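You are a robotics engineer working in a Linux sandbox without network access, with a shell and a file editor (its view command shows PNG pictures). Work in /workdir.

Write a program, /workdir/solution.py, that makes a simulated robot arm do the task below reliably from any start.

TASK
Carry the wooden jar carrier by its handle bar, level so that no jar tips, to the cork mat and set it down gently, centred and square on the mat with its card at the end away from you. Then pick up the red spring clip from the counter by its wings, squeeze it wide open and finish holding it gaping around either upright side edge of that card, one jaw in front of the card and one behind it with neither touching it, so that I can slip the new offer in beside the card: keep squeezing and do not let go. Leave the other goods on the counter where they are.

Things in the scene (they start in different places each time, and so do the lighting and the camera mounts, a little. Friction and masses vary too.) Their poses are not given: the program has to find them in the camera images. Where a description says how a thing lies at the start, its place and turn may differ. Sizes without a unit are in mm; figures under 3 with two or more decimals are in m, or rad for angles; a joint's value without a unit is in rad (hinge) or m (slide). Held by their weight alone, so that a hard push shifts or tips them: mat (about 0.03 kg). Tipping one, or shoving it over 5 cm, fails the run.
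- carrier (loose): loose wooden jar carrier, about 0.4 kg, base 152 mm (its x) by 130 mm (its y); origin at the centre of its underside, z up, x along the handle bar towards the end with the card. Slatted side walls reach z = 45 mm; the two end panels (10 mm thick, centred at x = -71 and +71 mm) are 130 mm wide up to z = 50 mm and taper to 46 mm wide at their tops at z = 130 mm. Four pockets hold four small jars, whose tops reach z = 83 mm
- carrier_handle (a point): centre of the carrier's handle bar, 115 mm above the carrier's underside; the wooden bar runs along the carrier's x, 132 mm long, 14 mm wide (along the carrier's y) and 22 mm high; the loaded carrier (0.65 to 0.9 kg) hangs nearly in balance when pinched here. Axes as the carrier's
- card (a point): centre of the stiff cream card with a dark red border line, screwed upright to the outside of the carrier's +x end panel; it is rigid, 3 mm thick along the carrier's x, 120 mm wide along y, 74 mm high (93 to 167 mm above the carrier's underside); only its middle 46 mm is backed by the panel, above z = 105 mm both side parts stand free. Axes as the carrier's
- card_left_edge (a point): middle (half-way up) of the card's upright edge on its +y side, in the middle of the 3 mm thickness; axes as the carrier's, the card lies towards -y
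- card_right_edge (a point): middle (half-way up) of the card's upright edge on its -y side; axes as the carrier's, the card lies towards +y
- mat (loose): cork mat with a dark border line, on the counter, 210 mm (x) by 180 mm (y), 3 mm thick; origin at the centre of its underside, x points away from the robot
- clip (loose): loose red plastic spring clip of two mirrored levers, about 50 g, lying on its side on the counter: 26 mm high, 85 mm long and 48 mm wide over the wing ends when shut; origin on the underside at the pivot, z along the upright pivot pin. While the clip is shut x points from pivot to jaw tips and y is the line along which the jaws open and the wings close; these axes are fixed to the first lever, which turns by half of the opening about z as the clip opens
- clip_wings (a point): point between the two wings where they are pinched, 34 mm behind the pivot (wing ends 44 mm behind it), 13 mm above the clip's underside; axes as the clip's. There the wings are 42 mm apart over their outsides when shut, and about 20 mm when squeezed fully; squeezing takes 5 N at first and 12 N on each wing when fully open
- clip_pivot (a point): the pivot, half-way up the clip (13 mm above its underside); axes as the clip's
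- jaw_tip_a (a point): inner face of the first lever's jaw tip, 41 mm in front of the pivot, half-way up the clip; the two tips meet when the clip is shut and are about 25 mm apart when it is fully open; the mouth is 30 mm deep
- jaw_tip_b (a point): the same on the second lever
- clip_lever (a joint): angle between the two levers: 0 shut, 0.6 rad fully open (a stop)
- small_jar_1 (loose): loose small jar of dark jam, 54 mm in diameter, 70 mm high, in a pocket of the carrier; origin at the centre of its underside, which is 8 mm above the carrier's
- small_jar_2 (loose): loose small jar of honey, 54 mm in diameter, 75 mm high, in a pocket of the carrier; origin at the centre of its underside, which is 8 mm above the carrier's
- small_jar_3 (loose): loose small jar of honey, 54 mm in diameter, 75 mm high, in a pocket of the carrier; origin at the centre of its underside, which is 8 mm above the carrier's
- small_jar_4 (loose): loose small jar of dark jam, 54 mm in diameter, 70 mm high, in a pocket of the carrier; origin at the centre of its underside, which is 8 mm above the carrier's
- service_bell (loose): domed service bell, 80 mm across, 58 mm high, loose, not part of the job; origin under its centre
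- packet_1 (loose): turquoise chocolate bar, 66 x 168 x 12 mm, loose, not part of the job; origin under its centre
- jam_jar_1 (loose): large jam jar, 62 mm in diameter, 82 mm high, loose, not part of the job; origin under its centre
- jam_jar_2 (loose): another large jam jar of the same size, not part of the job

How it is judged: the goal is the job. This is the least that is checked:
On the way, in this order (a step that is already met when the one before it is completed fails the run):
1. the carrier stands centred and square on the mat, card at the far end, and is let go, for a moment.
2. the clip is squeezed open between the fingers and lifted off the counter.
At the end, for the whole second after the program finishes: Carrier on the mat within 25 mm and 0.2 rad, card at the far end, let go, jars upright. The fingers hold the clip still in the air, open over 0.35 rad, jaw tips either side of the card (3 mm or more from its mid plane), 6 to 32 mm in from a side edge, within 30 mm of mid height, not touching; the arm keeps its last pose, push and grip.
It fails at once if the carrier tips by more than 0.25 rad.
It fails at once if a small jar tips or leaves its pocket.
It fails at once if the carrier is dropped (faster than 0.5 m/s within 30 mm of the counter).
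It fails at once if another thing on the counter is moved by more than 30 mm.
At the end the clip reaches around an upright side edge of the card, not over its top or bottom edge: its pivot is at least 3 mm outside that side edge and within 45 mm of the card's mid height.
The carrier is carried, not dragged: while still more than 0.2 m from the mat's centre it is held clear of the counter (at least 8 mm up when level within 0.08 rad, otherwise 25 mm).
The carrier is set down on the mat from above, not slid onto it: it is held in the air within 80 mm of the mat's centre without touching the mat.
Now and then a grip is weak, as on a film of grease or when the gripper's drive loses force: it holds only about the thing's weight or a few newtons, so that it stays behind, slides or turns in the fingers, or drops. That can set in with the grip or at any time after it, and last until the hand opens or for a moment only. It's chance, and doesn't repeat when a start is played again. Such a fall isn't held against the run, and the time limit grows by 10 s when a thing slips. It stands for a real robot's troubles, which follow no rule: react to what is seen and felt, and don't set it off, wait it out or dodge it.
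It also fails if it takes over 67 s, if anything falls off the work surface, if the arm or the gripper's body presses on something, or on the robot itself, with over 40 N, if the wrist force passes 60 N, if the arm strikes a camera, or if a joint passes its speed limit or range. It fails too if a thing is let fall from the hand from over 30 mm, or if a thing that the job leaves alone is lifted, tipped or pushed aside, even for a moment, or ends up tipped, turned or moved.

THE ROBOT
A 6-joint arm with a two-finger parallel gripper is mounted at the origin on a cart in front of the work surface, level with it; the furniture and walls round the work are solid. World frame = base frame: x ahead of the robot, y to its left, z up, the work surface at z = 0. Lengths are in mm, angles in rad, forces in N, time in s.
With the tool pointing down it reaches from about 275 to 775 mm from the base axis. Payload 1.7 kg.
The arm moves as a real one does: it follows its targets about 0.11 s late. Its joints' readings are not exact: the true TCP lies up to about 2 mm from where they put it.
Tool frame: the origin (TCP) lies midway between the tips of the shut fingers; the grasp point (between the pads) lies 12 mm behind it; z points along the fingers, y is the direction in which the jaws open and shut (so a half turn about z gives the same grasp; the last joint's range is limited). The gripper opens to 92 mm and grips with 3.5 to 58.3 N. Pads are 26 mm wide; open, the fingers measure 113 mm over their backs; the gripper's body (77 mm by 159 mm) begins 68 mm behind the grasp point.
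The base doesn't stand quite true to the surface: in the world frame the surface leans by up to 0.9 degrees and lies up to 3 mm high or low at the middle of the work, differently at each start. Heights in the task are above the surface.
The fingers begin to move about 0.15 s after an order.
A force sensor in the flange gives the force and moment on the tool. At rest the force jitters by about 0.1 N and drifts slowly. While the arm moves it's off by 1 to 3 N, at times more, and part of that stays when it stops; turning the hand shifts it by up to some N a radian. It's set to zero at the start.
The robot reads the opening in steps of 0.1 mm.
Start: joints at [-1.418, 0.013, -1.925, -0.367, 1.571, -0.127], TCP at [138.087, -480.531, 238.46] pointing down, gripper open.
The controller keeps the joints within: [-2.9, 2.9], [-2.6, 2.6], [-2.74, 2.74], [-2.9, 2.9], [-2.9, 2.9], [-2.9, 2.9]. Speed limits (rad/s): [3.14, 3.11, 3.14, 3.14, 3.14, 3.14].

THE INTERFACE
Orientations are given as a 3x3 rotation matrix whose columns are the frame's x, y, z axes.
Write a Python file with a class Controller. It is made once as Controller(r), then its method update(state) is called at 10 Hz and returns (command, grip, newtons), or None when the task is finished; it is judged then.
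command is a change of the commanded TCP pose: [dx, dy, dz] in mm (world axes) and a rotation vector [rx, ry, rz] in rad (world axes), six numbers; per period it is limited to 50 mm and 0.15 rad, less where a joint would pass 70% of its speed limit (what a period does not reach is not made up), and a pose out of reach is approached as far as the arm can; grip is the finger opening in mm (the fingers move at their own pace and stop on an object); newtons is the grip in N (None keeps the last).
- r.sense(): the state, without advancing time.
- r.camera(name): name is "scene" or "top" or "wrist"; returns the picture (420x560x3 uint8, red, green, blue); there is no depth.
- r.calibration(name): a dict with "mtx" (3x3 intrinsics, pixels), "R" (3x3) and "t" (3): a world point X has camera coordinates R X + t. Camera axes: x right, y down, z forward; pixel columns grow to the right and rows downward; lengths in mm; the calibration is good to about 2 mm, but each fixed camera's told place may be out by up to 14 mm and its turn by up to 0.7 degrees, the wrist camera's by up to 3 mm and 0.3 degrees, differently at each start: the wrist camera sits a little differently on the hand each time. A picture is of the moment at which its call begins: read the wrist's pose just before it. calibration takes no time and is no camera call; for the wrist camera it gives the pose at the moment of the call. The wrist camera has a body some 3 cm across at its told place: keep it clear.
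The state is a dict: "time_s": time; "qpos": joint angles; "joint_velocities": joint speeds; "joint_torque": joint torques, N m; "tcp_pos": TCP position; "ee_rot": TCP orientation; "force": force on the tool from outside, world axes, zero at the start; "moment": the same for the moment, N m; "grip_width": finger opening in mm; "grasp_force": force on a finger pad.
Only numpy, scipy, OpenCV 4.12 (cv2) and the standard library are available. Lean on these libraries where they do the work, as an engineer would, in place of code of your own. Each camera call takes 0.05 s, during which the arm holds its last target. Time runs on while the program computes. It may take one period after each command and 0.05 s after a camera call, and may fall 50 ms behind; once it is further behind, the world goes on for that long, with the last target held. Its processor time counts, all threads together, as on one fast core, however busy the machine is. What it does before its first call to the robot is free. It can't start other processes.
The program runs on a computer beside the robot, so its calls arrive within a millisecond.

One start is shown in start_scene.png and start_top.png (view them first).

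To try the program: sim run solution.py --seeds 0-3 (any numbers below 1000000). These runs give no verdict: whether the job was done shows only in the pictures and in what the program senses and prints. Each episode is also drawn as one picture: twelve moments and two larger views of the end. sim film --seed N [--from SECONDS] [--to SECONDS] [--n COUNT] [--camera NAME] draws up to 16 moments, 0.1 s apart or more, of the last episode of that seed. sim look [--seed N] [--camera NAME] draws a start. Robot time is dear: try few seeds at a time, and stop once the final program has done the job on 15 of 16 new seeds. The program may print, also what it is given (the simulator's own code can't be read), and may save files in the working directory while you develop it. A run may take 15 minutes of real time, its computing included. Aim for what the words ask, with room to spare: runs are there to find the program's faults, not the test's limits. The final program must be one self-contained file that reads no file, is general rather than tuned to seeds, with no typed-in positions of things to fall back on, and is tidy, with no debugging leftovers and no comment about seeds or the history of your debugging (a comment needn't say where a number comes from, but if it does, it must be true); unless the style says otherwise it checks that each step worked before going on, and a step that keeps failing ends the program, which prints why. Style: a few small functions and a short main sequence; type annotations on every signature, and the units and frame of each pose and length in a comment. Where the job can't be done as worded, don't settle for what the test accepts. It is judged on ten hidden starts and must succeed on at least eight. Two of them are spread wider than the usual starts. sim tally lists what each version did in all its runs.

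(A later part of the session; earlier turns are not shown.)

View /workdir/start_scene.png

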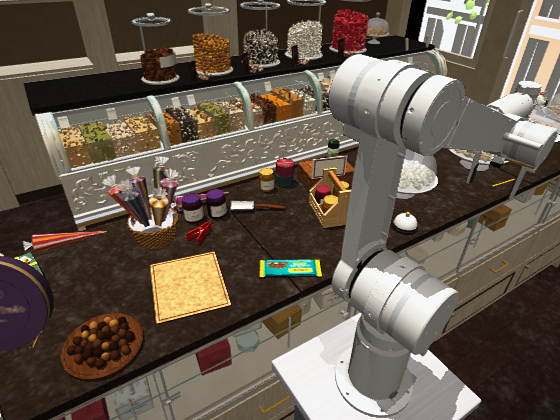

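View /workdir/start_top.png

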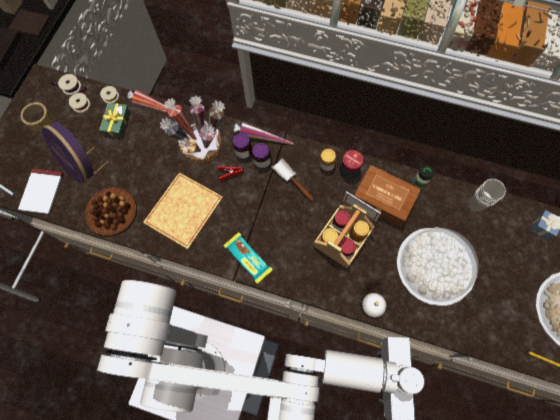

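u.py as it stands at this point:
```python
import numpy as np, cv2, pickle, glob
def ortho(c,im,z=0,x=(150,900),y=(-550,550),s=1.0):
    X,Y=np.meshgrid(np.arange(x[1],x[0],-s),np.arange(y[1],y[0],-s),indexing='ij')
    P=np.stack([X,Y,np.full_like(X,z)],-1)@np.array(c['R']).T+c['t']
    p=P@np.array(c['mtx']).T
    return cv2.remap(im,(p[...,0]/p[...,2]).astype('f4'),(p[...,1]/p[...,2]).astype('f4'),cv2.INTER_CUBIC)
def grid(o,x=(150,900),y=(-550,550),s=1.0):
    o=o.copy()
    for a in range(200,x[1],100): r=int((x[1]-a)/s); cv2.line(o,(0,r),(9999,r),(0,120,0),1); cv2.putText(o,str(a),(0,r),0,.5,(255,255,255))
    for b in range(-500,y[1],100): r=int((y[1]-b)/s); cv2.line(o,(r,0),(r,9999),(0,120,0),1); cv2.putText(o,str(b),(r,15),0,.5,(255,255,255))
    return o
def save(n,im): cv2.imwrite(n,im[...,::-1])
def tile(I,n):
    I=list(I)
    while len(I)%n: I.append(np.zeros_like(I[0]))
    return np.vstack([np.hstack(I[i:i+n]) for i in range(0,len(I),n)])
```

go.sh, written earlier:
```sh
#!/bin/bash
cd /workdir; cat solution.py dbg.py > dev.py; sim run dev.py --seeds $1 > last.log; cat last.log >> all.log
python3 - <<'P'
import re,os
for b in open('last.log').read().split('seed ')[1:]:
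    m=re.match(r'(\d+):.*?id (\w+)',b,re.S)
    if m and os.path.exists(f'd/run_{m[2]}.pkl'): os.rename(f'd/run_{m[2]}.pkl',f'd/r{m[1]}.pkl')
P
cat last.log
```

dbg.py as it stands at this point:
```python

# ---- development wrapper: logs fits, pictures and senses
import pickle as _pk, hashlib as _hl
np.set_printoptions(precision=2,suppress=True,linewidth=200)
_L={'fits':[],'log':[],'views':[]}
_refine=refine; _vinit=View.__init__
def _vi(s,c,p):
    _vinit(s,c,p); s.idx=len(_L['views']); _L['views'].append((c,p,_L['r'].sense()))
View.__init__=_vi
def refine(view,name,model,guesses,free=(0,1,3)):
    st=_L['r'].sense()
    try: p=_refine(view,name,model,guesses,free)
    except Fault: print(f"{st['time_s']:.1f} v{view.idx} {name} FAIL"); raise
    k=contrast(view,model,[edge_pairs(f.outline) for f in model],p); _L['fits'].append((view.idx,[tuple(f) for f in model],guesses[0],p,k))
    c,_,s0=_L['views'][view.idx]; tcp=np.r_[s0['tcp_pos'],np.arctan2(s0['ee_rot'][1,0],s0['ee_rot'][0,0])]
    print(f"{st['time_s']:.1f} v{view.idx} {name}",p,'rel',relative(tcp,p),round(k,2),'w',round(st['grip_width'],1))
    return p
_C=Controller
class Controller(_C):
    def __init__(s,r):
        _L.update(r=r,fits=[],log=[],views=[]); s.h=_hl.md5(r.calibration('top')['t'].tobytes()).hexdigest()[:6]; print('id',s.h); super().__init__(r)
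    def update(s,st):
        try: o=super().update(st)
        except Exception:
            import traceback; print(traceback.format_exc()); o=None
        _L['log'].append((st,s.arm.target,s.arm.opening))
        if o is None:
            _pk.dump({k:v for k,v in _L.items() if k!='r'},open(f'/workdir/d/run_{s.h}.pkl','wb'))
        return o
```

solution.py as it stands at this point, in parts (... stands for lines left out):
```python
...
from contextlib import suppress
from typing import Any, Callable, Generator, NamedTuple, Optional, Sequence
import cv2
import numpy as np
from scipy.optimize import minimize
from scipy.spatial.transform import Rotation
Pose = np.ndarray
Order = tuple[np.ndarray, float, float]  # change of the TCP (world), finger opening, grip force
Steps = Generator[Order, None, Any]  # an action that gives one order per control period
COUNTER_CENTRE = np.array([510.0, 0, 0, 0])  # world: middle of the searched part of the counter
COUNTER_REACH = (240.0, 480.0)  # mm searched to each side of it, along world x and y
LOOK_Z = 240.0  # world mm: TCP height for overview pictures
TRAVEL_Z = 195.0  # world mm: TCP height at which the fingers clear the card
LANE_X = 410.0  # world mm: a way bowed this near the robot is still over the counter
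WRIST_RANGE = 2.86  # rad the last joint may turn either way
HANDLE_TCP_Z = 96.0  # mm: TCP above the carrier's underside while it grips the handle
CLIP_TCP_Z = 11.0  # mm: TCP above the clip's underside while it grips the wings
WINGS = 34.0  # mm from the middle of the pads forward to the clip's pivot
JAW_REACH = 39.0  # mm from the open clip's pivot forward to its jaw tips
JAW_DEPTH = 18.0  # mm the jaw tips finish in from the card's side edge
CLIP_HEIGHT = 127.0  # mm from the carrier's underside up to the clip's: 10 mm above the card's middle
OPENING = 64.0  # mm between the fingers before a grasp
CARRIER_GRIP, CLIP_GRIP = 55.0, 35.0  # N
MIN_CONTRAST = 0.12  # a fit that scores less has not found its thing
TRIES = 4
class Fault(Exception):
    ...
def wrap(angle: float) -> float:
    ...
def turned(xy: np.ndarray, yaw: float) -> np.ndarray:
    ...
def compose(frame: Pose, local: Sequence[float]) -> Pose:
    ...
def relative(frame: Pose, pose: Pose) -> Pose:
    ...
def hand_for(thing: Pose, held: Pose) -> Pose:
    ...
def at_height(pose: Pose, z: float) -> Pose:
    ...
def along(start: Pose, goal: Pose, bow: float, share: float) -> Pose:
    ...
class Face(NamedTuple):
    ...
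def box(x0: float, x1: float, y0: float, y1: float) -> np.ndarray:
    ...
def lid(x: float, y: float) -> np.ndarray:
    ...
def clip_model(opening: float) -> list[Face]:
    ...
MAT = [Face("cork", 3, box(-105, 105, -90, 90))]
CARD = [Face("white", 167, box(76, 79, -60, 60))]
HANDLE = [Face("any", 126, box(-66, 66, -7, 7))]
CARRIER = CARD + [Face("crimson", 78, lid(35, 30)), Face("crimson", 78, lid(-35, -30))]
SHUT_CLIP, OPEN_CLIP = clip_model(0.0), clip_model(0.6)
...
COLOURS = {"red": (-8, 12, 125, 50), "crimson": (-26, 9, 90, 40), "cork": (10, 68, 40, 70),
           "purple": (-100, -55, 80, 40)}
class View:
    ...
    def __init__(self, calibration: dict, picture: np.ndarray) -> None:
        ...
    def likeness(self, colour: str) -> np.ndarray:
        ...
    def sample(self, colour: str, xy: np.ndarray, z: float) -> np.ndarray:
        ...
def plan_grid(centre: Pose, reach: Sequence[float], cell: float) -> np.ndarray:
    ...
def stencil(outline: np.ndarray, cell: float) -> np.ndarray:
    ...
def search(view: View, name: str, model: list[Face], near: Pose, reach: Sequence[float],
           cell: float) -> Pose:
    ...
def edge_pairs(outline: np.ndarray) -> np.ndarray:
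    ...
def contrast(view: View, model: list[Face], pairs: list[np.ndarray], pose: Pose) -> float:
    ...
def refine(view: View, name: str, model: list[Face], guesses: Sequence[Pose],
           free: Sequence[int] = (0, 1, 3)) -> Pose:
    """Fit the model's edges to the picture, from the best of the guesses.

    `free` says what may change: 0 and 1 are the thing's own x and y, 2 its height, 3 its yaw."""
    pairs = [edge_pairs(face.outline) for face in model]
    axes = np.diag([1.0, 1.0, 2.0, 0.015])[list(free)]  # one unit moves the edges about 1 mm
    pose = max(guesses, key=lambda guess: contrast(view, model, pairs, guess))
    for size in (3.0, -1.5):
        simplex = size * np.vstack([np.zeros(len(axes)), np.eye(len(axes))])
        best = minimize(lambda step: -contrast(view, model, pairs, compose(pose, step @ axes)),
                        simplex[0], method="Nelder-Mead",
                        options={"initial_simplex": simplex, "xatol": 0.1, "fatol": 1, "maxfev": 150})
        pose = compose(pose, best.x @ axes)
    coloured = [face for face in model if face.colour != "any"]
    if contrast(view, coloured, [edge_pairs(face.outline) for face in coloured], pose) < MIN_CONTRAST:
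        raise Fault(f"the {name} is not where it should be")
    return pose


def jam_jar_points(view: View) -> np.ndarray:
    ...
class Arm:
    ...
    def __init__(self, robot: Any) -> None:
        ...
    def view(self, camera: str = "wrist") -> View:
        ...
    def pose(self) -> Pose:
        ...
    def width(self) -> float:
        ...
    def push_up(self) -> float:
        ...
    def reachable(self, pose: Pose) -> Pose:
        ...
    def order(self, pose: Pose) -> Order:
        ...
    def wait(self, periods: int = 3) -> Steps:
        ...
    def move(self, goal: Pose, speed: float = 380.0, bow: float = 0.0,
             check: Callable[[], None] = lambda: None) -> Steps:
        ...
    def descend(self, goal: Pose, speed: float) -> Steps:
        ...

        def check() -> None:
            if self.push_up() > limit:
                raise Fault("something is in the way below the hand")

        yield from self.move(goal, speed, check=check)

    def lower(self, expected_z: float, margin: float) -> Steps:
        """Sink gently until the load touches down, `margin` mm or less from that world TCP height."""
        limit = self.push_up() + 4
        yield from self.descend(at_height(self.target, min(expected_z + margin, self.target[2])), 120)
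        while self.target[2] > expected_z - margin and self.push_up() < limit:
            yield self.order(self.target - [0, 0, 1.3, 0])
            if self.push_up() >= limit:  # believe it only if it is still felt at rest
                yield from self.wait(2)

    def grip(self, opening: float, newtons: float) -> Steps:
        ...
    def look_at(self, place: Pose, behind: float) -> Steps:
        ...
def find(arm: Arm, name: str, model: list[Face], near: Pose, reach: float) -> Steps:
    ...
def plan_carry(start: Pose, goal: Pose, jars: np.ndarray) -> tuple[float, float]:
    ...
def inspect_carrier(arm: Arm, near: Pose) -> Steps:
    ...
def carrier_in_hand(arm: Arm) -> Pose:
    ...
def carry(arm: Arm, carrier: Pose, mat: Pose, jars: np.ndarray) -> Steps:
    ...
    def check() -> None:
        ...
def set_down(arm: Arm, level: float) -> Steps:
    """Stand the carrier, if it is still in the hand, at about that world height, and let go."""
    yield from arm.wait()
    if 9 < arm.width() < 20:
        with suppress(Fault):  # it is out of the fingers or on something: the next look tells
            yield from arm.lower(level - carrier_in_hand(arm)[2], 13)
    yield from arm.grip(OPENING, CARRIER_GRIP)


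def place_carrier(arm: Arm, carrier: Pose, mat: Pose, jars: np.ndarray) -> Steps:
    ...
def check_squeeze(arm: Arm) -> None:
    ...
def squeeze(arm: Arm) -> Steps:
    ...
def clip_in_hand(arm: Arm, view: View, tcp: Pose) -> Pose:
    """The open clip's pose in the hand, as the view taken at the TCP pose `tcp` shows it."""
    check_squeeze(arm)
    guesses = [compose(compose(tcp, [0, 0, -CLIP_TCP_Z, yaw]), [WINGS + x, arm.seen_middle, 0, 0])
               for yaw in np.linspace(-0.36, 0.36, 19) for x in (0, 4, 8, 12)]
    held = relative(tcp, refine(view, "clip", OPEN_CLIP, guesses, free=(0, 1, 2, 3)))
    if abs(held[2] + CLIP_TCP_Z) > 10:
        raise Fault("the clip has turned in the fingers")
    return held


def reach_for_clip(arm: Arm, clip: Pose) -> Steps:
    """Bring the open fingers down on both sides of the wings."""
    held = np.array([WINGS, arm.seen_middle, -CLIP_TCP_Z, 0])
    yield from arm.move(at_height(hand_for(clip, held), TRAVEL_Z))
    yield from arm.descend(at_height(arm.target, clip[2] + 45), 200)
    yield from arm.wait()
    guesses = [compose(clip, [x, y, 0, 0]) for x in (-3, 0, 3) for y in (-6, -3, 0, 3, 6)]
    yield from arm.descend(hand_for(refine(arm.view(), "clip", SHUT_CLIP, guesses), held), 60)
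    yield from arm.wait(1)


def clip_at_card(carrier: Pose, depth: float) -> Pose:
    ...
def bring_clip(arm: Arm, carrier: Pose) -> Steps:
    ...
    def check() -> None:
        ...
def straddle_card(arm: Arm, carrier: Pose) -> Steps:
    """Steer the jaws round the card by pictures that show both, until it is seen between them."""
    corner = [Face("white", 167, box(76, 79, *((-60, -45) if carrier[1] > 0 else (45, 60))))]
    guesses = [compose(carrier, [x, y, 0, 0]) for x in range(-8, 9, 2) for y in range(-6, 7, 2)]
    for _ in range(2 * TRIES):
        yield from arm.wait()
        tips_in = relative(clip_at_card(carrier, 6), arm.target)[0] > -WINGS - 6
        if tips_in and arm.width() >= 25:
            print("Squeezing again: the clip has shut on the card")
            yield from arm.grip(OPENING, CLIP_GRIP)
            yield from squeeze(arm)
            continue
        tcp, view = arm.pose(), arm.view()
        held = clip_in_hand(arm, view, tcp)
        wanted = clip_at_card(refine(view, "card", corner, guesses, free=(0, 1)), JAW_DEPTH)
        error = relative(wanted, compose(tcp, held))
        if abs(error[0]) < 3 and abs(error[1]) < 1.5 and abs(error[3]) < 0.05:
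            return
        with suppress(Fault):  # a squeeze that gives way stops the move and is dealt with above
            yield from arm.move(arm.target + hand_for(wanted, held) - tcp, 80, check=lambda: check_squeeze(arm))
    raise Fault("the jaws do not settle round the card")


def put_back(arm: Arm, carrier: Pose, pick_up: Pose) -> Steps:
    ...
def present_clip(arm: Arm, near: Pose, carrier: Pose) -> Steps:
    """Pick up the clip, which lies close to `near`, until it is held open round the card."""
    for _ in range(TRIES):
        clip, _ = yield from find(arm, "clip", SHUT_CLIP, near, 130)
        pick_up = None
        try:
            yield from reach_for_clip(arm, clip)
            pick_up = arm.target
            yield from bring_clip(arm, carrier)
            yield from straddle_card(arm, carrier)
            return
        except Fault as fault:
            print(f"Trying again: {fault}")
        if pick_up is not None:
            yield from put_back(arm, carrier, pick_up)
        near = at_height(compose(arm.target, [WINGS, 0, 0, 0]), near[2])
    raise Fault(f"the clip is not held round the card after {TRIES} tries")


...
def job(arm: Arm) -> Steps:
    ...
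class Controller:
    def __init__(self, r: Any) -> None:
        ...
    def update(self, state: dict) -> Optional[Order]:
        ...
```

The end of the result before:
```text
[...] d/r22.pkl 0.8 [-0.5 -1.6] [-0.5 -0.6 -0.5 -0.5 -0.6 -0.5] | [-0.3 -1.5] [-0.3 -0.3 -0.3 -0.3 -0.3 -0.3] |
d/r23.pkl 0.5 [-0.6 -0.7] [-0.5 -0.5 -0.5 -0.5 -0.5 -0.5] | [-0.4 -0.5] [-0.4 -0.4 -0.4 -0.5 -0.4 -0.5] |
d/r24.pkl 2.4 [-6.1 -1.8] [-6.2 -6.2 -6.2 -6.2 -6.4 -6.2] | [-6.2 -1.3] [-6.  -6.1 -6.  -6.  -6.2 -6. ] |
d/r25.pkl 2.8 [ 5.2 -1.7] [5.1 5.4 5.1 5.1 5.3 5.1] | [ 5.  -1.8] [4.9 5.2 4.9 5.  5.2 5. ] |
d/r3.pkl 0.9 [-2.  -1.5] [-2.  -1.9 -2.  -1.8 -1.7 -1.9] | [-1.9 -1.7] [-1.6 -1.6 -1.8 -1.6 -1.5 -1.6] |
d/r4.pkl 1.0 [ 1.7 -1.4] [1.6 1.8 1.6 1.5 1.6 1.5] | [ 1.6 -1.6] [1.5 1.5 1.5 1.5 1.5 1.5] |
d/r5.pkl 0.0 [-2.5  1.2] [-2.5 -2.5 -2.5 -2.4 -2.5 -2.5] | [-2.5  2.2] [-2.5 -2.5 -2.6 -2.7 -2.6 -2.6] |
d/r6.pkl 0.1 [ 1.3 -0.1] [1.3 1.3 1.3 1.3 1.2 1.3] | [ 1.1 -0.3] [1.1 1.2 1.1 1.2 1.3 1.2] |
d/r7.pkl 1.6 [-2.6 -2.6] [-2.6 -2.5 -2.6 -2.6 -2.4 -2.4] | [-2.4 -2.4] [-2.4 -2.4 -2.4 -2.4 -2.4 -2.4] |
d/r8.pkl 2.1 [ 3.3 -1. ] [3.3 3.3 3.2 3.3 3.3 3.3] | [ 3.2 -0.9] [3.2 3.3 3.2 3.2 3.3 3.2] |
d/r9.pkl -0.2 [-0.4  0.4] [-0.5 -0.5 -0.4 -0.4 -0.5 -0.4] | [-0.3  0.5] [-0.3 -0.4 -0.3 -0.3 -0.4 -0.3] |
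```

```bash
cd /workdir; python3 - <<'E'
s=open('solution.py').read()
def rep(a,b):
    global s
    assert a in s,a; s=s.replace(a,b)
rep('''    """Steer the jaws round the card by pictures that show both, until it is seen between them."""
    corner = [Face("white", 167, box(76, 79, *((-60, -45) if carrier[1] > 0 else (45, 60))))]
    guesses = [compose(carrier, [x, y, 0, 0]) for x in range(-8, 9, 2) for y in range(-6, 7, 2)]
''','''    """Steer the jaws round the card by pictures that show both, until it is seen between them.

    The pictures only centre the jaws: a shadow can pass for the card's end, so the depth comes
    from the carrier's pose, which was measured on the whole card."""
    card_end = [Face("white", 167, box(76, 79, *((-60, -25) if carrier[1] > 0 else (25, 60))))]
    guesses = [compose(carrier, [x, -arm.seen_middle, 0, 0]) for x in range(-10, 11)]
''')
rep('''"card", corner, guesses, free=(0, 1))''','''"card", card_end, guesses, free=(0,))''')
open('solution.py','w').write(s)
E
cat > inj.py <<'E'

# ---- fault injection (development only): weakest force from a trigger until the hand opens
_D=Controller
class Controller(_D):
    weak=None
    def update(s,st):
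        o=super().update(st)
        if o is None: return o
        z=st['tcp_pos'][2];w=st['grip_width'];nc=sum(1 for f in _L['fits'] if len(f[1])==1 and f[1][0][0]=='white')
        s.n=getattr(s,'n',0)+(nc>0)
        trig={'card':s.n>=6,'transit':17<w<25 and z>125 and any(f[1][0][0]=='red' and f[3][2]>60 for f in _L['fits']),'lift':17<w<25 and z>60,'handle':o[1]==0 and z>80}[MODE]
        if s.weak is None and trig: s.weak=True; print('INJECT',st['time_s'])
        if s.weak and o[1]>55: s.weak=False
        return (o[0],o[1],3.5) if s.weak else o
E
cat > gi.sh <<'E'
cd /workdir; cp dbg.py dbg0.py; (echo "MODE='$2'"; cat inj.py) >> dbg.py; ./go.sh $1 | tail -n +1 | grep -v drawn; mv dbg0.py dbg.py
E
bash gi.sh 14 card | tail -22; bash gi.sh 13 transit | tail -18; bash gi.sh 10 handle | head -14
```

```text
  peaks (forces smoothed over 0.04 s; joint_speed as a share of its limit): {'wrist_N': 11.93, 'joint_speed': 0.4}
  printed:
    id abde12
    3.5 v1 mat [446.64 152.76   0.     0.11] rel [  43.78  -14.72 -240.82    0.11] 0.42 w 64.0
    6.0 v2 carrier [ 452.94 -306.69    0.      0.26] rel [  29.09    2.28 -240.46    0.26] 0.56 w 64.0
    6.8 v3 carrier [ 452.61 -306.37    1.86    0.25] rel [   0.07    1.48 -163.98   -0.01] 0.71 w 64.0
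    8.2 v4 carrier [ 452.94 -306.43    0.78    0.25] rel [  0.36   0.21 -98.07   0.  ] 0.68 w 13.8
    9.2 v5 carrier [ 448.19 -305.75   48.2     0.25] rel [  0.5    0.22 -98.03   0.  ] 0.69 w 13.8
    11.9 v6 carrier [446.43 152.01  48.77   0.11] rel [  0.18   0.13 -97.9    0.  ] 0.72 w 13.8
    15.9 v7 carrier [448.68 152.64   1.86   0.11] rel [  37.8     0.73 -237.42    0.11] 0.5 w 64.0
    16.8 v8 carrier [448.26 152.91   2.59   0.11] rel [  -0.6    -0.02 -165.24   -0.01] 0.68 w 64.0
    16.8 v7 mat [446.66 152.54  -0.41   0.1 ] rel [  35.78    0.63 -239.69    0.1 ] 0.31 w 64.0
    18.7 v9 clip [ 487.82 -100.09    0.72    1.73] rel [  28.37    0.94 -239.19    1.73] 0.43 w 64.0
    22.3 v10 clip [ 489.14 -102.19    0.72    1.72] rel [ 32.05  -0.51 -45.76  -0.01] 0.73 w 64.0
    25.6 v11 clip [488.83 -97.27 128.68   1.71] rel [ 39.1   -0.28 -12.31  -0.01] 0.63 w 18.8
    27.0 v12 clip [536.81  52.65 129.59   1.68] rel [ 39.14  -0.1  -12.62  -0.01] 0.64 w 18.8
    27.0 v12 card [448.65 152.76   2.59   0.11] rel [ 148.9    75.71 -139.62   -1.58] 0.58 w 18.8
    INJECT 27.5083
    Squeezing again: the clip has shut on the card
    29.9 v13 clip [535.32  81.14 128.15   1.66] rel [ 39.43  -1.02 -14.3   -0.03] 0.65 w 18.8
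    29.9 v13 card [449.46 152.85   2.59   0.11] rel [ 120.8    75.76 -139.86   -1.58] 0.45 w 18.8
1 run
    9.5 v5 carrier [ 428.18 -292.99   47.43   -0.17] rel [  0.1   -0.34 -97.15   0.  ] 0.76 w 13.8
    12.3 v6 carrier [484.66 180.73  47.93  -0.25] rel [ -0.27  -0.57 -97.33   0.  ] 0.77 w 13.8
    15.9 v7 carrier [486.06 180.18   0.46  -0.24] rel [  35.76   -1.42 -239.76   -0.24] 0.51 w 64.0
    16.8 v8 carrier [486.17 181.06   4.59  -0.25] rel [   0.89    1.   -160.4    -0.01] 0.76 w 64.0
    16.8 v7 mat [485.06 181.6    1.59  -0.25] rel [  34.76   -0.01 -238.64   -0.24] 0.35 w 64.0
    18.5 v9 clip [548.62 -25.66   1.02   1.19] rel [  33.68    3.33 -239.22    1.19] 0.48 w 64.0
    21.5 v10 clip [549.01 -24.15   1.02   1.18] rel [ 35.71  -0.12 -45.51  -0.01] 0.72 w 64.0
    24.8 v11 clip [551.48 -19.45 132.28   1.18] rel [ 39.46  -0.84 -10.73  -0.  ] 0.61 w 18.9
    INJECT 24.725
    Trying again: the clip is not squeezed open
    32.6 v12 clip [549.14 -26.16   1.02   1.19] rel [  35.2    -1.23 -239.35    1.19] 0.49 w 64.0
    35.6 v13 clip [549.78 -24.67   1.02   1.18] rel [ 35.74  -0.17 -45.71  -0.01] 0.72 w 64.0
    38.9 v14 clip [552.13 -20.08 132.21   1.18] rel [ 39.37  -0.79 -10.75  -0.  ] 0.62 w 18.9
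    39.9 v15 clip [534.71  56.04 131.35   1.32] rel [ 39.    -0.72 -11.56  -0.  ] 0.62 w 18.9
    39.9 v15 card [486.27 181.46   4.59  -0.25] rel [ 149.01   76.58 -138.32   -1.57] 0.59 w 18.9
    40.9 v16 clip [541.58  84.04 131.51   1.32] rel [ 39.01  -0.7  -11.42  -0.  ] 0.63 w 18.9
    40.9 v16 card [486.45 181.42   4.59  -0.25] rel [ 120.24   76.26 -138.34   -1.57] 0.65 w 18.9
1 run
seed 10: ran (33.59 s, 1.14 s of it while the program computed)
  peaks (forces smoothed over 0.04 s; joint_speed as a share of its limit): {'wrist_N': 17.08, 'joint_speed': 0.41}
  printed:
    id c3bc18
    2.4 v1 mat [ 443.24 -285.41    0.      0.17] rel [  34.41   -3.05 -240.78    0.17] 0.54 w 64.0
    4.5 v2 carrier [468.52 134.24   0.    -0.24] rel [  36.76   -0.12 -240.22   -0.24] 0.54 w 64.0
    5.4 v3 carrier [469.26 134.23   1.05  -0.24] rel [   0.47   -0.24 -165.     -0.  ] 0.78 w 64.0
    INJECT 6.1833
    Trying again: the grip on the handle is weak
    7.0 v4 carrier [470.07 136.31   0.38  -0.24] rel [ -0.14   2.63 -97.66   0.  ] 0.76 w 14.0
    10.1 v5 carrier [470.17 135.67   1.05  -0.23] rel [  35.59    2.86 -239.31   -0.23] 0.53 w 64.0
    10.9 v6 carrier [471.3  136.97   0.93  -0.24] rel [   1.52    1.37 -165.06   -0.01] 0.78 w 64.0
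    12.3 v7 carrier [471.89 138.75   0.49  -0.24] rel [ -0.87   2.81 -97.82   0.  ] 0.77 w 13.7
    13.3 v8 carrier [465.74 139.55  46.28  -0.24] rel [ -0.5    2.81 -98.2    0.  ] 0.77 w 13.7
```

```bash
cd /workdir; python3 - <<'E'
s=open('solution.py').read()
def rep(a,b):
    global s
    assert a in s,a; s=s.replace(a,b)
rep('''           free: Sequence[int] = (0, 1, 3)) -> Pose:''','''           free: Sequence[int] = (0, 1, 3), least: float = MIN_CONTRAST) -> Pose:''')
rep("coloured], pose) < MIN_CONTRAST:","coloured], pose) < least:")
rep('''OPEN_CLIP, guesses, free=(0, 1, 2, 3)))''','''OPEN_CLIP, guesses, free=(0, 1, 2, 3), least=0.3))''')
rep('''    def lower(self, expected_z: float, margin: float) -> Steps:
        """Sink gently until the load touches down, `margin` mm or less from that world TCP height."""''','''    def lower(self, expected_z: float) -> Steps:
        """Sink gently until the load touches down, with the TCP at about that world height."""''')
rep("min(expected_z + margin,","min(expected_z + 13,");rep("> expected_z - margin and","> expected_z - 25 and");rep("carrier_in_hand(arm)[2], 13)","carrier_in_hand(arm)[2])")
rep('''def reach_for_clip(arm: Arm, clip: Pose) -> Steps:
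    """Bring the open fingers down on both sides of the wings."""
    held = np.array([WINGS, arm.seen_middle, -CLIP_TCP_Z, 0])
''','''def fouls_card(tcp: Pose, carrier: Pose) -> bool:
    """Whether the gripper's body or the camera would hit the card on the way down to `tcp`."""
    card = np.array([relative(tcp, compose(carrier, [77.5, y, 0, 0]))[:2] for y in range(-60, 61, 5)])
    under_body = (np.abs(card) < [40, 81]).all(axis=1)
    under_camera = np.linalg.norm(card - [78, -7], axis=1) < 20
    return bool((under_body | under_camera).any())


def reach_for_clip(arm: Arm, clip: Pose, carrier: Pose) -> Steps:
    """Bring the open fingers down on both sides of the wings."""
    held = np.array([WINGS, arm.seen_middle, -CLIP_TCP_Z, 0])
    if fouls_card(arm.reachable(hand_for(clip, held)), carrier):
        raise Fault("the clip lies too near the card to be reached")
''')
rep("reach_for_clip(arm, clip)","reach_for_clip(arm, clip, carrier)")
open('solution.py','w').write(s)
s=open('dbg.py').read().replace("free=(0,1,3)):","free=(0,1,3),least=.12):").replace("guesses,free)","guesses,free,least)");open('dbg.py','w').write(s)
E
cat > t8.py <<'E'
from u import *; from solution import *
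np.set_printoptions(precision=1,suppress=True,linewidth=220)
class F:
    seen_middle=0
    def width(s): return 19
k=[]
for f in sorted(glob.glob('d/r*.pkl')):
  for c,im,st in pickle.load(open(f,'rb'))['views']:
    if 17<st['grip_width']<24 and st['tcp_pos'][2]>100:
        tcp=np.r_[st['tcp_pos'],np.arctan2(st['ee_rot'][1,0],st['ee_rot'][0,0])];v=View(c,im);a=F();a.seen_middle=1
        if f=='d/r13.pkl' or st['tcp_pos'][2]>135:
            p=compose(tcp,clip_in_hand(a,v,tcp));k.append(contrast(v,OPEN_CLIP,[edge_pairs(x.outline) for x in OPEN_CLIP],p));keep=c,tcp
print('real contrast',min(k),np.median(k),len(k))
c,tcp=keep;M=c['mtx']@np.c_[c['R'],c['t']]
for th in (0,.1,.2,.3,.4,.6,.9,1.3):
    im=np.full((420,560,3),(80,65,55),'u1')
    for f in OPEN_CLIP[:2]:
        for z in np.linspace(0,26,40):
            x=f.outline[:,0]+39;zz=z-18; X=x*np.cos(th)+zz*np.sin(th);Z=-x*np.sin(th)+zz*np.cos(th)+7
            P=np.c_[turned(np.c_[X,f.outline[:,1]],tcp[3])+tcp[:2],Z+tcp[2],np.ones(8)]@M.T
            cv2.fillPoly(im,[np.int32(P[:,:2]/P[:,2:]*16)],(220,50,45),cv2.LINE_8,4)
    try: v=View(c,im);h=clip_in_hand(F(),v,tcp);print(th,h,contrast(v,OPEN_CLIP,[edge_pairs(x.outline) for x in OPEN_CLIP],compose(tcp,h)))
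    except Fault as e: print(th,e)
E
python3 t8.py; cat solution.py
```

```text
real contrast 0.5936170220375061 0.6243847608566284 37
0 [39.5 -0.1 -9.7  0. ] 0.68695068359375
0.1 [ 39.7  -0.2 -10.8  -0. ] 0.6985916495323181
0.2 [ 39.3  -0.2 -12.4  -0. ] 0.6868277192115784
0.3 [ 38.2  -0.2 -16.2  -0. ] 0.6674831509590149
0.4 the clip has turned in the fingers
0.6 the clip has turned in the fingers
0.9 [ 32.5  -0.4 -16.6  -0. ] 0.4564658999443054
1.3 [ 29.   -1.5 -13.6  -0. ] 0.3848476707935333
"""Set the jar carrier on the cork mat, then hold the spring clip open around its card.

Lengths are in mm, angles in rad and forces in N. A pose is [x, y, z, yaw], in the world frame
unless a comment says otherwise: a thing's origin and the heading of its x axis, or the TCP and
the heading of the tool's x axis (the camera's side) with the fingers pointing down. A pose
"in the hand" is relative to the TCP's: x towards the camera's side, y to the left of that, z up.
"""
from contextlib import suppress
from typing import Any, Callable, Generator, NamedTuple, Optional, Sequence

import cv2
import numpy as np
from scipy.optimize import minimize
from scipy.spatial.transform import Rotation

Pose = np.ndarray
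Order = tuple[np.ndarray, float, float]  # change of the TCP (world), finger opening, grip force
Steps = Generator[Order, None, Any]  # an action that gives one order per control period

COUNTER_CENTRE = np.array([510.0, 0, 0, 0])  # world: middle of the searched part of the counter
COUNTER_REACH = (240.0, 480.0)  # mm searched to each side of it, along world x and y
LOOK_Z = 240.0  # world mm: TCP height for overview pictures
TRAVEL_Z = 195.0  # world mm: TCP height at which the fingers clear the card
LANE_X = 410.0  # world mm: a way bowed this near the robot is still over the counter
WRIST_RANGE = 2.86  # rad the last joint may turn either way
HANDLE_TCP_Z = 96.0  # mm: TCP above the carrier's underside while it grips the handle
CLIP_TCP_Z = 11.0  # mm: TCP above the clip's underside while it grips the wings
WINGS = 34.0  # mm from the middle of the pads forward to the clip's pivot
JAW_REACH = 39.0  # mm from the open clip's pivot forward to its jaw tips
JAW_DEPTH = 18.0  # mm the jaw tips finish in from the card's side edge
CLIP_HEIGHT = 127.0  # mm from the carrier's underside up to the clip's: 10 mm above the card's middle
OPENING = 64.0  # mm between the fingers before a grasp
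CARRIER_GRIP, CLIP_GRIP = 55.0, 35.0  # N
MIN_CONTRAST = 0.12  # a fit that scores less has not found its thing
TRIES = 4


class Fault(Exception):
    """A step did not work; the message says why."""


# ---------------------------------------------------------------- geometry and models

def wrap(angle: float) -> float:
    return (angle + np.pi) % (2 * np.pi) - np.pi


def turned(xy: np.ndarray, yaw: float) -> np.ndarray:
    c, s = np.cos(yaw), np.sin(yaw)
    return xy @ np.array([[c, s], [-s, c]])


def compose(frame: Pose, local: Sequence[float]) -> Pose:
    """The pose that lies at `local` in `frame`."""
    return frame + np.r_[turned(np.asarray(local[:2]), frame[3]), local[2:]]


def relative(frame: Pose, pose: Pose) -> Pose:
    """`pose` in `frame`."""
    gap = pose - frame
    return np.r_[turned(gap[:2], -frame[3]), gap[2], wrap(gap[3])]


def hand_for(thing: Pose, held: Pose) -> Pose:
    """The TCP pose that puts a thing, which is at `held` in the hand, at the pose `thing`."""
    return compose(thing, relative(held, np.zeros(4)))


def at_height(pose: Pose, z: float) -> Pose:
    return np.r_[pose[:2], z, pose[3]]


def along(start: Pose, goal: Pose, bow: float, share: float) -> Pose:
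    """The pose at `share` (0 to 1) of a way that bows `bow` mm towards the robot (world -x)."""
    return start + share * (goal - start) - [bow * np.sin(np.pi * share), 0, 0, 0]


class Face(NamedTuple):
    """A level face of a thing, in the thing's own frame."""
    colour: str  # one of COLOURS, "white", or "any" for an outline of no certain colour
    z: float  # mm above the thing's underside
    outline: np.ndarray  # corners (x, y) in mm, anticlockwise


def box(x0: float, x1: float, y0: float, y1: float) -> np.ndarray:
    return np.array([[x0, y0], [x1, y0], [x1, y1], [x0, y1]], float)


def lid(x: float, y: float) -> np.ndarray:
    angle = np.linspace(0, 2 * np.pi, 12, endpoint=False)
    return np.c_[x + 26 * np.cos(angle), y + 26 * np.sin(angle)]


def clip_model(opening: float) -> list[Face]:
    """Top and bottom of both levers, `opening` rad apart; x runs midway between the jaws."""
    lever = turned(np.array([[-44, 19.8], [0, 6.2], [15, 6.2], [39, 2.0], [39, 6.0], [15, 10.4],
                             [0, 10.4], [-44, 24.2]]), opening / 2)
    return [Face("red", z, outline) for z in (26, 2) for outline in (lever, lever[::-1] * [1, -1])]


MAT = [Face("cork", 3, box(-105, 105, -90, 90))]
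CARD = [Face("white", 167, box(76, 79, -60, 60))]
HANDLE = [Face("any", 126, box(-66, 66, -7, 7))]
CARRIER = CARD + [Face("crimson", 78, lid(35, 30)), Face("crimson", 78, lid(-35, -30))]
SHUT_CLIP, OPEN_CLIP = clip_model(0.0), clip_model(0.6)

# Hue band (degrees), least saturation and least brightness (0 to 255) of each colour.
COLOURS = {"red": (-8, 12, 125, 50), "crimson": (-26, 9, 90, 40), "cork": (10, 68, 40, 70),
           "purple": (-100, -55, 80, 40)}


# ---------------------------------------------------------------- vision

class View:
    """One picture with its calibration."""

    def __init__(self, calibration: dict, picture: np.ndarray) -> None:
        self.matrix = calibration["mtx"] @ np.c_[calibration["R"], calibration["t"]]
        self.rgb = picture.astype(np.float32)
        self.hsv = cv2.split(cv2.cvtColor(self.rgb, cv2.COLOR_RGB2HSV))
        self.maps = {"any": cv2.GaussianBlur(self.rgb, (0, 0), 0.8)}

    def likeness(self, colour: str) -> np.ndarray:
        """How much each pixel looks like the colour, from 0 to 1."""
        hue, saturation, value = self.hsv
        if colour == "white":
            return np.clip((value * (1 - saturation) / (value + 40) - 0.5) / 0.33, 0, 1)
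        low, high, least_saturation, least_value = COLOURS[colour]
        off_hue = np.abs((hue - (low + high) / 2 + 180) % 360 - 180)
        margin = np.minimum.reduce([((high - low) / 2 - off_hue) / 6, (value - least_value) / 60,
                                    (255 * saturation - least_saturation) / 50])
        likeness = np.clip(margin + 0.5, 0, 1)
        if colour == "cork":  # mainly bright: the counter has its hue, and glare bleaches it
            return (0.6 + 0.4 * likeness) * np.clip((self.rgb[..., 1] - 60) / 170, 0, 1)
        return likeness

    def sample(self, colour: str, xy: np.ndarray, z: float) -> np.ndarray:
        """The likeness at a 2-D array of world (x, y) at world height z; 0 outside the picture."""
        if colour not in self.maps:
            self.maps[colour] = cv2.GaussianBlur(self.likeness(colour), (0, 0), 0.8)
        pixels = xy @ self.matrix[:, :2].T + self.matrix[:, 2:] @ [z, 1]
        pixels = np.float32(pixels[..., :2] / pixels[..., 2:])
        return cv2.remap(self.maps[colour], pixels, None, cv2.INTER_LINEAR)


def plan_grid(centre: Pose, reach: Sequence[float], cell: float) -> np.ndarray:
    """World (x, y) points, `cell` mm apart, up to `reach` (x, y) mm from the centre."""
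    return np.dstack(np.meshgrid(*(centre[i] + np.arange(-reach[i], reach[i], cell) for i in (0, 1))))


def stencil(outline: np.ndarray, cell: float) -> np.ndarray:
    """A kernel, `cell` mm a pixel: the mean inside the outline less the mean just outside it."""
    half = int(np.abs(outline).max() / cell) + 4
    fine = np.zeros((4 * (2 * half + 1),) * 2, np.uint8)
    cv2.fillPoly(fine, [np.int32(np.round(4 * (outline / cell + half) + 1.5))], 1)
    inside = cv2.resize(np.float32(fine), None, fx=0.25, fy=0.25, interpolation=cv2.INTER_AREA)
    around = cv2.dilate(inside, np.ones((5, 5))) - inside
    return inside / inside.sum() - around / around.sum()


def search(view: View, name: str, model: list[Face], near: Pose, reach: Sequence[float],
           cell: float) -> Pose:
    """Rough pose of a thing at the height of `near` and within `reach` (x, y) mm of it."""
    grid = plan_grid(near, np.add(reach, 120), cell)
    within = np.uint8((np.abs(grid - near[:2]) <= reach).all(axis=2))
    plans = [view.sample(face.colour, grid, near[2] + face.z) for face in model]
    found = []
    for yaw in np.linspace(-np.pi, np.pi, 32, endpoint=False):
        scores = np.mean([cv2.filter2D(plan, -1, stencil(turned(face.outline, yaw), cell))
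                          for face, plan in zip(model, plans)], axis=0)
        _, score, _, (column, row) = cv2.minMaxLoc(scores, within)
        found.append((score, *grid[row, column], near[2], yaw))
    score, *pose = max(found)
    if score < MIN_CONTRAST:
        raise Fault(f"cannot find the {name}")
    return np.array(pose)


def edge_pairs(outline: np.ndarray) -> np.ndarray:
    """Two rows of (x, y) points along the outline, in mm: just inside it and just outside it."""
    rows = []
    for start, end in zip(outline, np.roll(outline, -1, axis=0)):
        length = np.linalg.norm(end - start)
        points = np.linspace(start, end, max(4, int(length / 12)) + 2)[1:-1]
        inward = turned((end - start) / length, np.pi / 2)
        rows += [[points + min(gap, 1.5) * inward, points - gap * inward] for gap in (0.6, 1.5, 2.7, 4)]
    return np.concatenate(rows, axis=1)


def contrast(view: View, model: list[Face], pairs: list[np.ndarray], pose: Pose) -> float:
    """How clearly (0 to 1) the model's edges show in the picture when it is at the pose."""
    scores = []
    for face, xy in zip(model, pairs):
        inside, outside = view.sample(face.colour, turned(xy, pose[3]) + pose[:2], pose[2] + face.z)
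        step = inside - outside
        scores.append(np.mean(np.tanh(np.abs(step).sum(axis=1) / 100) if face.colour == "any" else step))
    return float(np.mean(scores))


def refine(view: View, name: str, model: list[Face], guesses: Sequence[Pose],
           free: Sequence[int] = (0, 1, 3), least: float = MIN_CONTRAST) -> Pose:
    """Fit the model's edges to the picture, from the best of the guesses.

    `free` says what may change: 0 and 1 are the thing's own x and y, 2 its height, 3 its yaw."""
    pairs = [edge_pairs(face.outline) for face in model]
    axes = np.diag([1.0, 1.0, 2.0, 0.015])[list(free)]  # one unit moves the edges about 1 mm
    pose = max(guesses, key=lambda guess: contrast(view, model, pairs, guess))
    for size in (3.0, -1.5):
        simplex = size * np.vstack([np.zeros(len(axes)), np.eye(len(axes))])
        best = minimize(lambda step: -contrast(view, model, pairs, compose(pose, step @ axes)),
                        simplex[0], method="Nelder-Mead",
                        options={"initial_simplex": simplex, "xatol": 0.1, "fatol": 1, "maxfev": 150})
        pose = compose(pose, best.x @ axes)
    coloured = [face for face in model if face.colour != "any"]
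    if contrast(view, coloured, [edge_pairs(face.outline) for face in coloured], pose) < least:
        raise Fault(f"the {name} is not where it should be")
    return pose


def jam_jar_points(view: View) -> np.ndarray:
    """World (x, y) points that the purple lids of the large jam jars cover."""
    grid = plan_grid(COUNTER_CENTRE, COUNTER_REACH, 5.0)
    purple = np.uint8(view.sample("purple", grid, 82) > 0.5)
    return grid[cv2.morphologyEx(purple, cv2.MORPH_OPEN, np.ones((3, 3))) > 0]


# ---------------------------------------------------------------- the arm

class Arm:
    """Moves the downward-pointing hand, one order a period, and reads its senses."""

    def __init__(self, robot: Any) -> None:
        self.robot = robot
        self.state = robot.sense()
        self.rotation = self.state["ee_rot"]  # commanded TCP orientation, world
        self.target = self.pose()  # commanded TCP pose
        # mm that the TCP lies to the left of the upright plane that the first joint turns
        self.offset = turned(self.target[:2], -self.state["qpos"][0])[1]
        self.opening, self.newtons = OPENING, CLIP_GRIP
        self.seen_middle = 0.0  # y in the hand (mm) at which the camera sees a centred thing

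    def view(self, camera: str = "wrist") -> View:
        return View(self.robot.calibration(camera), self.robot.camera(camera))

    def pose(self) -> Pose:
        """The TCP's pose as the joints tell it now."""
        state = self.robot.sense()
        return np.r_[state["tcp_pos"], np.arctan2(state["ee_rot"][1, 0], state["ee_rot"][0, 0])]

    def width(self) -> float:
        return self.state["grip_width"]

    def push_up(self) -> float:
        """The upward force on the hand from outside."""
        return self.state["force"][2]

    def reachable(self, pose: Pose) -> Pose:
        """The pose with the nearest yaw that the last joint allows."""
        base = np.arctan2(pose[1], pose[0]) - np.arcsin(self.offset / np.hypot(*pose[:2]))
        return np.r_[pose[:3], base + np.clip(wrap(pose[3] - base), -WRIST_RANGE, WRIST_RANGE)]

    def order(self, pose: Pose) -> Order:
        rotation = Rotation.from_euler("xz", [np.pi, pose[3]]).as_matrix()
        turn = Rotation.from_matrix(rotation @ self.rotation.T).as_rotvec()
        change = np.r_[pose[:3] - self.target[:3], turn]
        self.target, self.rotation = pose, rotation
        return change, self.opening, self.newtons

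    def wait(self, periods: int = 3) -> Steps:
        for _ in range(periods):
            yield self.order(self.target)

    def move(self, goal: Pose, speed: float = 380.0, bow: float = 0.0,
             check: Callable[[], None] = lambda: None) -> Steps:
        """Ease to the goal at up to `speed` mm/s, calling `check` in every period."""
        start, goal = self.target, self.reachable(goal)
        periods = max(15 * np.linalg.norm((goal - start)[:3]) / speed, 12 * abs(goal[3] - start[3]), 3)
        for time in np.linspace(0, 1, int(np.ceil(periods)) + 1)[1:]:
            check()
            yield self.order(along(start, goal, bow, time * time * (3 - 2 * time)))

    def descend(self, goal: Pose, speed: float) -> Steps:
        """Move down; a Fault if the hand or its load meets anything."""
        limit = self.push_up() + 8

        def check() -> None:
            if self.push_up() > limit:
                raise Fault("something is in the way below the hand")

        yield from self.move(goal, speed, check=check)

    def lower(self, expected_z: float) -> Steps:
        """Sink gently until the load touches down, with the TCP at about that world height."""
        limit = self.push_up() + 4
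        yield from self.descend(at_height(self.target, min(expected_z + 13, self.target[2])), 120)
        while self.target[2] > expected_z - 25 and self.push_up() < limit:
            yield self.order(self.target - [0, 0, 1.3, 0])
            if self.push_up() >= limit:  # believe it only if it is still felt at rest
                yield from self.wait(2)

    def grip(self, opening: float, newtons: float) -> Steps:
        """Move the fingers and wait until they stand still."""
        self.opening, self.newtons = opening, newtons
        yield from self.wait(3)
        for _ in range(20):
            before = self.width()
            yield from self.wait(1)
            if abs(self.width() - before) < 0.3:
                return

    def look_at(self, place: Pose, behind: float) -> Steps:
        """Rise clear of the goods; returns a wrist picture with the TCP `behind` mm short of the place."""
        if self.target[2] < TRAVEL_Z:
            yield from self.move(at_height(self.target, TRAVEL_Z))
        goal = np.array([place[0] - behind, place[1], LOOK_Z, 0])
        yield from self.move(goal, bow=-0.08 * abs(goal[1] - self.target[1]))
        yield from self.wait()
        return self.view()


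def find(arm: Arm, name: str, model: list[Face], near: Pose, reach: float) -> Steps:
    """The pose of a thing at the height of `near` and within `reach` mm of it, and the view of it."""
    for behind in (35, 5, 70):
        view = yield from arm.look_at(near, behind)
        with suppress(Fault):
            return refine(view, name, model, [search(view, name, model, near, (reach, reach), 3.5)]), view
    raise Fault(f"cannot find the {name} with the wrist camera")


# ---------------------------------------------------------------- the carrier

def plan_carry(start: Pose, goal: Pose, jars: np.ndarray) -> tuple[float, float]:
    """Lift and bow (mm) of the carrier's way.

    It bows away from the tall goods at the back, and stays low unless a jam jar is in the way."""
    bow = float(np.clip((start[0] + goal[0]) / 2 - LANE_X, 0, 0.15 * abs(goal[1] - start[1])))
    way = [along(start, goal, bow, share) for share in np.linspace(0, 1, 30)]
    blocked = any((np.abs(turned(jars - pose[:2], -pose[3])) < [100, 85]).all(axis=1).any() for pose in way)
    return (108.0 if blocked else 48.0), bow


def inspect_carrier(arm: Arm, near: Pose) -> Steps:
    """Look from above, then from just over the handle; returns the carrier's pose and the overview."""
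    carrier, overview = yield from find(arm, "carrier", CARRIER, near, 110)
    yield from arm.move(compose(carrier, [0, 0, 165, 0]))
    yield from arm.wait(4)
    guesses = [compose(carrier, [x, y, z, 0]) for x in (-3, 0, 3) for y in (-3, 0, 3) for z in range(-12, 25, 4)]
    return refine(arm.view(), "carrier", CARD + HANDLE, guesses, free=(0, 1, 2, 3)), overview


def carrier_in_hand(arm: Arm) -> Pose:
    """The carrier's pose in the hand, as its card and handle show it."""
    tcp, view = arm.pose(), arm.view()
    guesses = [compose(tcp, [x, y, z - HANDLE_TCP_Z, 0])
               for x in range(-9, 10, 3) for y in range(-3, 4) for z in range(-36, 9, 3)]
    return relative(tcp, refine(view, "carrier", CARD + HANDLE, guesses, free=(0, 1, 2, 3)))


def carry(arm: Arm, carrier: Pose, mat: Pose, jars: np.ndarray) -> Steps:
    """Grip the middle of the handle bar and take the carrier to just over the mat."""
    def check() -> None:
        if abs(arm.width() - 14) > 4:
            raise Fault("the handle is not between the fingers")

    yield from arm.descend(compose(carrier, [0, 0, HANDLE_TCP_Z, 0]), 150)
    yield from arm.wait(1)
    yield from arm.grip(0, CARRIER_GRIP)
    check()
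    if arm.state["grasp_force"] < CARRIER_GRIP / 2:
        raise Fault("the grip on the handle is weak")
    gripped = carrier_in_hand(arm)
    arm.seen_middle = gripped[1]
    lift, bow = plan_carry(carrier, mat, jars)
    yield from arm.move(arm.target + [-5, 0, lift, 0], 120, check=check)
    yield from arm.wait(2)
    held = carrier_in_hand(arm)
    if np.linalg.norm((held - gripped)[:3]) > 7:
        raise Fault("the carrier slid in the fingers")
    yield from arm.move(at_height(hand_for(mat, held), arm.target[2]), 300, bow, check)


def set_down(arm: Arm, level: float) -> Steps:
    """Stand the carrier, if it is still in the hand, at about that world height, and let go."""
    yield from arm.wait()
    if 9 < arm.width() < 20:
        with suppress(Fault):  # it is out of the fingers or on something: the next look tells
            yield from arm.lower(level - carrier_in_hand(arm)[2])
    yield from arm.grip(OPENING, CARRIER_GRIP)


def place_carrier(arm: Arm, carrier: Pose, mat: Pose, jars: np.ndarray) -> Steps:
    """Carry until the carrier is seen centred and square on the mat; returns its pose there."""
    for _ in range(TRIES):
        try:
            yield from carry(arm, carrier, mat, jars)
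        except Fault as fault:
            print(f"Trying again: {fault}")
        yield from set_down(arm, carrier[2] + 3)
        carrier, overview = yield from inspect_carrier(arm, at_height(arm.target, carrier[2]))
        if np.hypot(*(carrier - mat)[:2]) < 60:  # has the mat shifted? Only its long sides show
            guesses = [compose(at_height(mat, carrier[2] - 3), [0, y, 0, 0]) for y in range(-15, 16, 3)]
            mat = refine(overview, "mat", MAT, guesses, free=(1, 3))
        error = relative(mat, carrier)
        if np.hypot(*error[:2]) < 8 and abs(error[3]) < 0.06:
            return carrier
    raise Fault(f"the carrier is not on the mat after {TRIES} tries")


# ---------------------------------------------------------------- the clip

def check_squeeze(arm: Arm) -> None:
    if not 16 < arm.width() < 25:
        raise Fault("the clip is not squeezed open")


def squeeze(arm: Arm) -> Steps:
    """Close the fingers on the wings, slowly so that the clip keeps its place."""
    arm.newtons = CLIP_GRIP
    for opening in range(52, 20, -6):
        arm.opening = opening
        yield from arm.wait(1)
    yield from arm.grip(0, CLIP_GRIP)


def clip_in_hand(arm: Arm, view: View, tcp: Pose) -> Pose:
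    """The open clip's pose in the hand, as the view taken at the TCP pose `tcp` shows it."""
    check_squeeze(arm)
    guesses = [compose(compose(tcp, [0, 0, -CLIP_TCP_Z, yaw]), [WINGS + x, arm.seen_middle, 0, 0])
               for yaw in np.linspace(-0.36, 0.36, 19) for x in (0, 4, 8, 12)]
    held = relative(tcp, refine(view, "clip", OPEN_CLIP, guesses, free=(0, 1, 2, 3), least=0.3))
    if abs(held[2] + CLIP_TCP_Z) > 10:
        raise Fault("the clip has turned in the fingers")
    return held


def fouls_card(tcp: Pose, carrier: Pose) -> bool:
    """Whether the gripper's body or the camera would hit the card on the way down to `tcp`."""
    card = np.array([relative(tcp, compose(carrier, [77.5, y, 0, 0]))[:2] for y in range(-60, 61, 5)])
    under_body = (np.abs(card) < [40, 81]).all(axis=1)
    under_camera = np.linalg.norm(card - [78, -7], axis=1) < 20
    return bool((under_body | under_camera).any())


def reach_for_clip(arm: Arm, clip: Pose, carrier: Pose) -> Steps:
    """Bring the open fingers down on both sides of the wings."""
    held = np.array([WINGS, arm.seen_middle, -CLIP_TCP_Z, 0])
    if fouls_card(arm.reachable(hand_for(clip, held)), carrier):
        raise Fault("the clip lies too near the card to be reached")
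    yield from arm.move(at_height(hand_for(clip, held), TRAVEL_Z))
    yield from arm.descend(at_height(arm.target, clip[2] + 45), 200)
    yield from arm.wait()
    guesses = [compose(clip, [x, y, 0, 0]) for x in (-3, 0, 3) for y in (-6, -3, 0, 3, 6)]
    yield from arm.descend(hand_for(refine(arm.view(), "clip", SHUT_CLIP, guesses), held), 60)
    yield from arm.wait(1)


def clip_at_card(carrier: Pose, depth: float) -> Pose:
    """The clip's pose with its jaw tips `depth` mm in from the card's inner side edge.

    The inner edge is the one towards the middle of the counter, where the hand has room."""
    side = -np.sign(carrier[1])
    return compose(carrier, [77.5, side * (60 + JAW_REACH - depth), CLIP_HEIGHT, -side * np.pi / 2])


def bring_clip(arm: Arm, carrier: Pose) -> Steps:
    """Squeeze the clip open, lift it and bring its jaws to just short of the card."""
    def check() -> None:
        check_squeeze(arm)

    yield from squeeze(arm)
    check()
    yield from arm.move(at_height(arm.target, clip_at_card(carrier, 0)[2] + CLIP_TCP_Z), 200, check=check)
    yield from arm.wait(2)
    held = clip_in_hand(arm, arm.view(), arm.pose())
    yield from arm.move(hand_for(clip_at_card(carrier, -40), held), 300, check=check)
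    yield from arm.move(hand_for(clip_at_card(carrier, -10), held), 120, check=check)


def straddle_card(arm: Arm, carrier: Pose) -> Steps:
    """Steer the jaws round the card by pictures that show both, until it is seen between them.

    The pictures only centre the jaws: a shadow can pass for the card's end, so the depth comes
    from the carrier's pose, which was measured on the whole card."""
    card_end = [Face("white", 167, box(76, 79, *((-60, -25) if carrier[1] > 0 else (25, 60))))]
    guesses = [compose(carrier, [x, -arm.seen_middle, 0, 0]) for x in range(-10, 11)]
    for _ in range(2 * TRIES):
        yield from arm.wait()
        tips_in = relative(clip_at_card(carrier, 6), arm.target)[0] > -WINGS - 6
        if tips_in and arm.width() >= 25:
            print("Squeezing again: the clip has shut on the card")
            yield from arm.grip(OPENING, CLIP_GRIP)
            yield from squeeze(arm)
            continue
        tcp, view = arm.pose(), arm.view()
        held = clip_in_hand(arm, view, tcp)
        wanted = clip_at_card(refine(view, "card", card_end, guesses, free=(0,)), JAW_DEPTH)
        error = relative(wanted, compose(tcp, held))
        if abs(error[0]) < 3 and abs(error[1]) < 1.5 and abs(error[3]) < 0.05:
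            return
        with suppress(Fault):  # a squeeze that gives way stops the move and is dealt with above
            yield from arm.move(arm.target + hand_for(wanted, held) - tcp, 80, check=lambda: check_squeeze(arm))
    raise Fault("the jaws do not settle round the card")


def put_back(arm: Arm, carrier: Pose, pick_up: Pose) -> Steps:
    """Lay the clip, if it is still in the hand, back at the TCP pose `pick_up`, and let go."""
    yield from arm.wait()
    if arm.width() > 12:
        away = clip_at_card(carrier, -45)
        if arm.target[2] > away[2] and np.hypot(*(arm.target - pick_up)[:2]) > 5:
            back = max(0.0, relative(away, arm.target)[0] + WINGS)
            yield from arm.move(arm.target - np.r_[turned(np.array([back, 0]), away[3]), 0, 0], 150)
            yield from arm.move(at_height(pick_up, arm.target[2] + 40), 300)
            yield from arm.wait(2)
        with suppress(Fault):  # a clip that hangs down meets the counter early
            yield from arm.descend(at_height(pick_up, min(pick_up[2] + 60, arm.target[2])), 200)
            yield from arm.descend(pick_up, 40)
    yield from arm.grip(OPENING, CLIP_GRIP)


def present_clip(arm: Arm, near: Pose, carrier: Pose) -> Steps:
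    """Pick up the clip, which lies close to `near`, until it is held open round the card."""
    for _ in range(TRIES):
        clip, _ = yield from find(arm, "clip", SHUT_CLIP, near, 130)
        pick_up = None
        try:
            yield from reach_for_clip(arm, clip, carrier)
            pick_up = arm.target
            yield from bring_clip(arm, carrier)
            yield from straddle_card(arm, carrier)
            return
        except Fault as fault:
            print(f"Trying again: {fault}")
        if pick_up is not None:
            yield from put_back(arm, carrier, pick_up)
        near = at_height(compose(arm.target, [WINGS, 0, 0, 0]), near[2])
    raise Fault(f"the clip is not held round the card after {TRIES} tries")


# ---------------------------------------------------------------- the job

def job(arm: Arm) -> Steps:
    top = arm.view("top")
    rough_mat = search(top, "mat", MAT, COUNTER_CENTRE, COUNTER_REACH, 6)
    rough_carrier = search(top, "carrier", CARRIER, COUNTER_CENTRE, COUNTER_REACH, 6)
    rough_clip = search(top, "clip", SHUT_CLIP[:2], COUNTER_CENTRE, COUNTER_REACH, 3.5)
    mat, _ = yield from find(arm, "mat", MAT, rough_mat, 45)
    mat[3] = wrap(2 * mat[3]) / 2  # its x axis points away from the robot
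    shift = (mat - rough_mat) * [1, 1, 0, 0]  # world mm by which the top camera is out
    carrier, _ = yield from inspect_carrier(arm, rough_carrier + shift)
    placed = yield from place_carrier(arm, carrier, mat, jam_jar_points(top) + shift[:2])
    level = (carrier[2] + placed[2] - 3) / 2  # world height of the counter between the two
    yield from present_clip(arm, at_height(rough_clip + shift, level), placed)


class Controller:
    def __init__(self, r: Any) -> None:
        self.arm = Arm(r)
        self.steps = job(self.arm)

    def update(self, state: dict) -> Optional[Order]:
        self.arm.state = state
        try:
            return next(self.steps, None)
        except Fault as fault:
            print(f"Stopped: {fault}")
            return None
```

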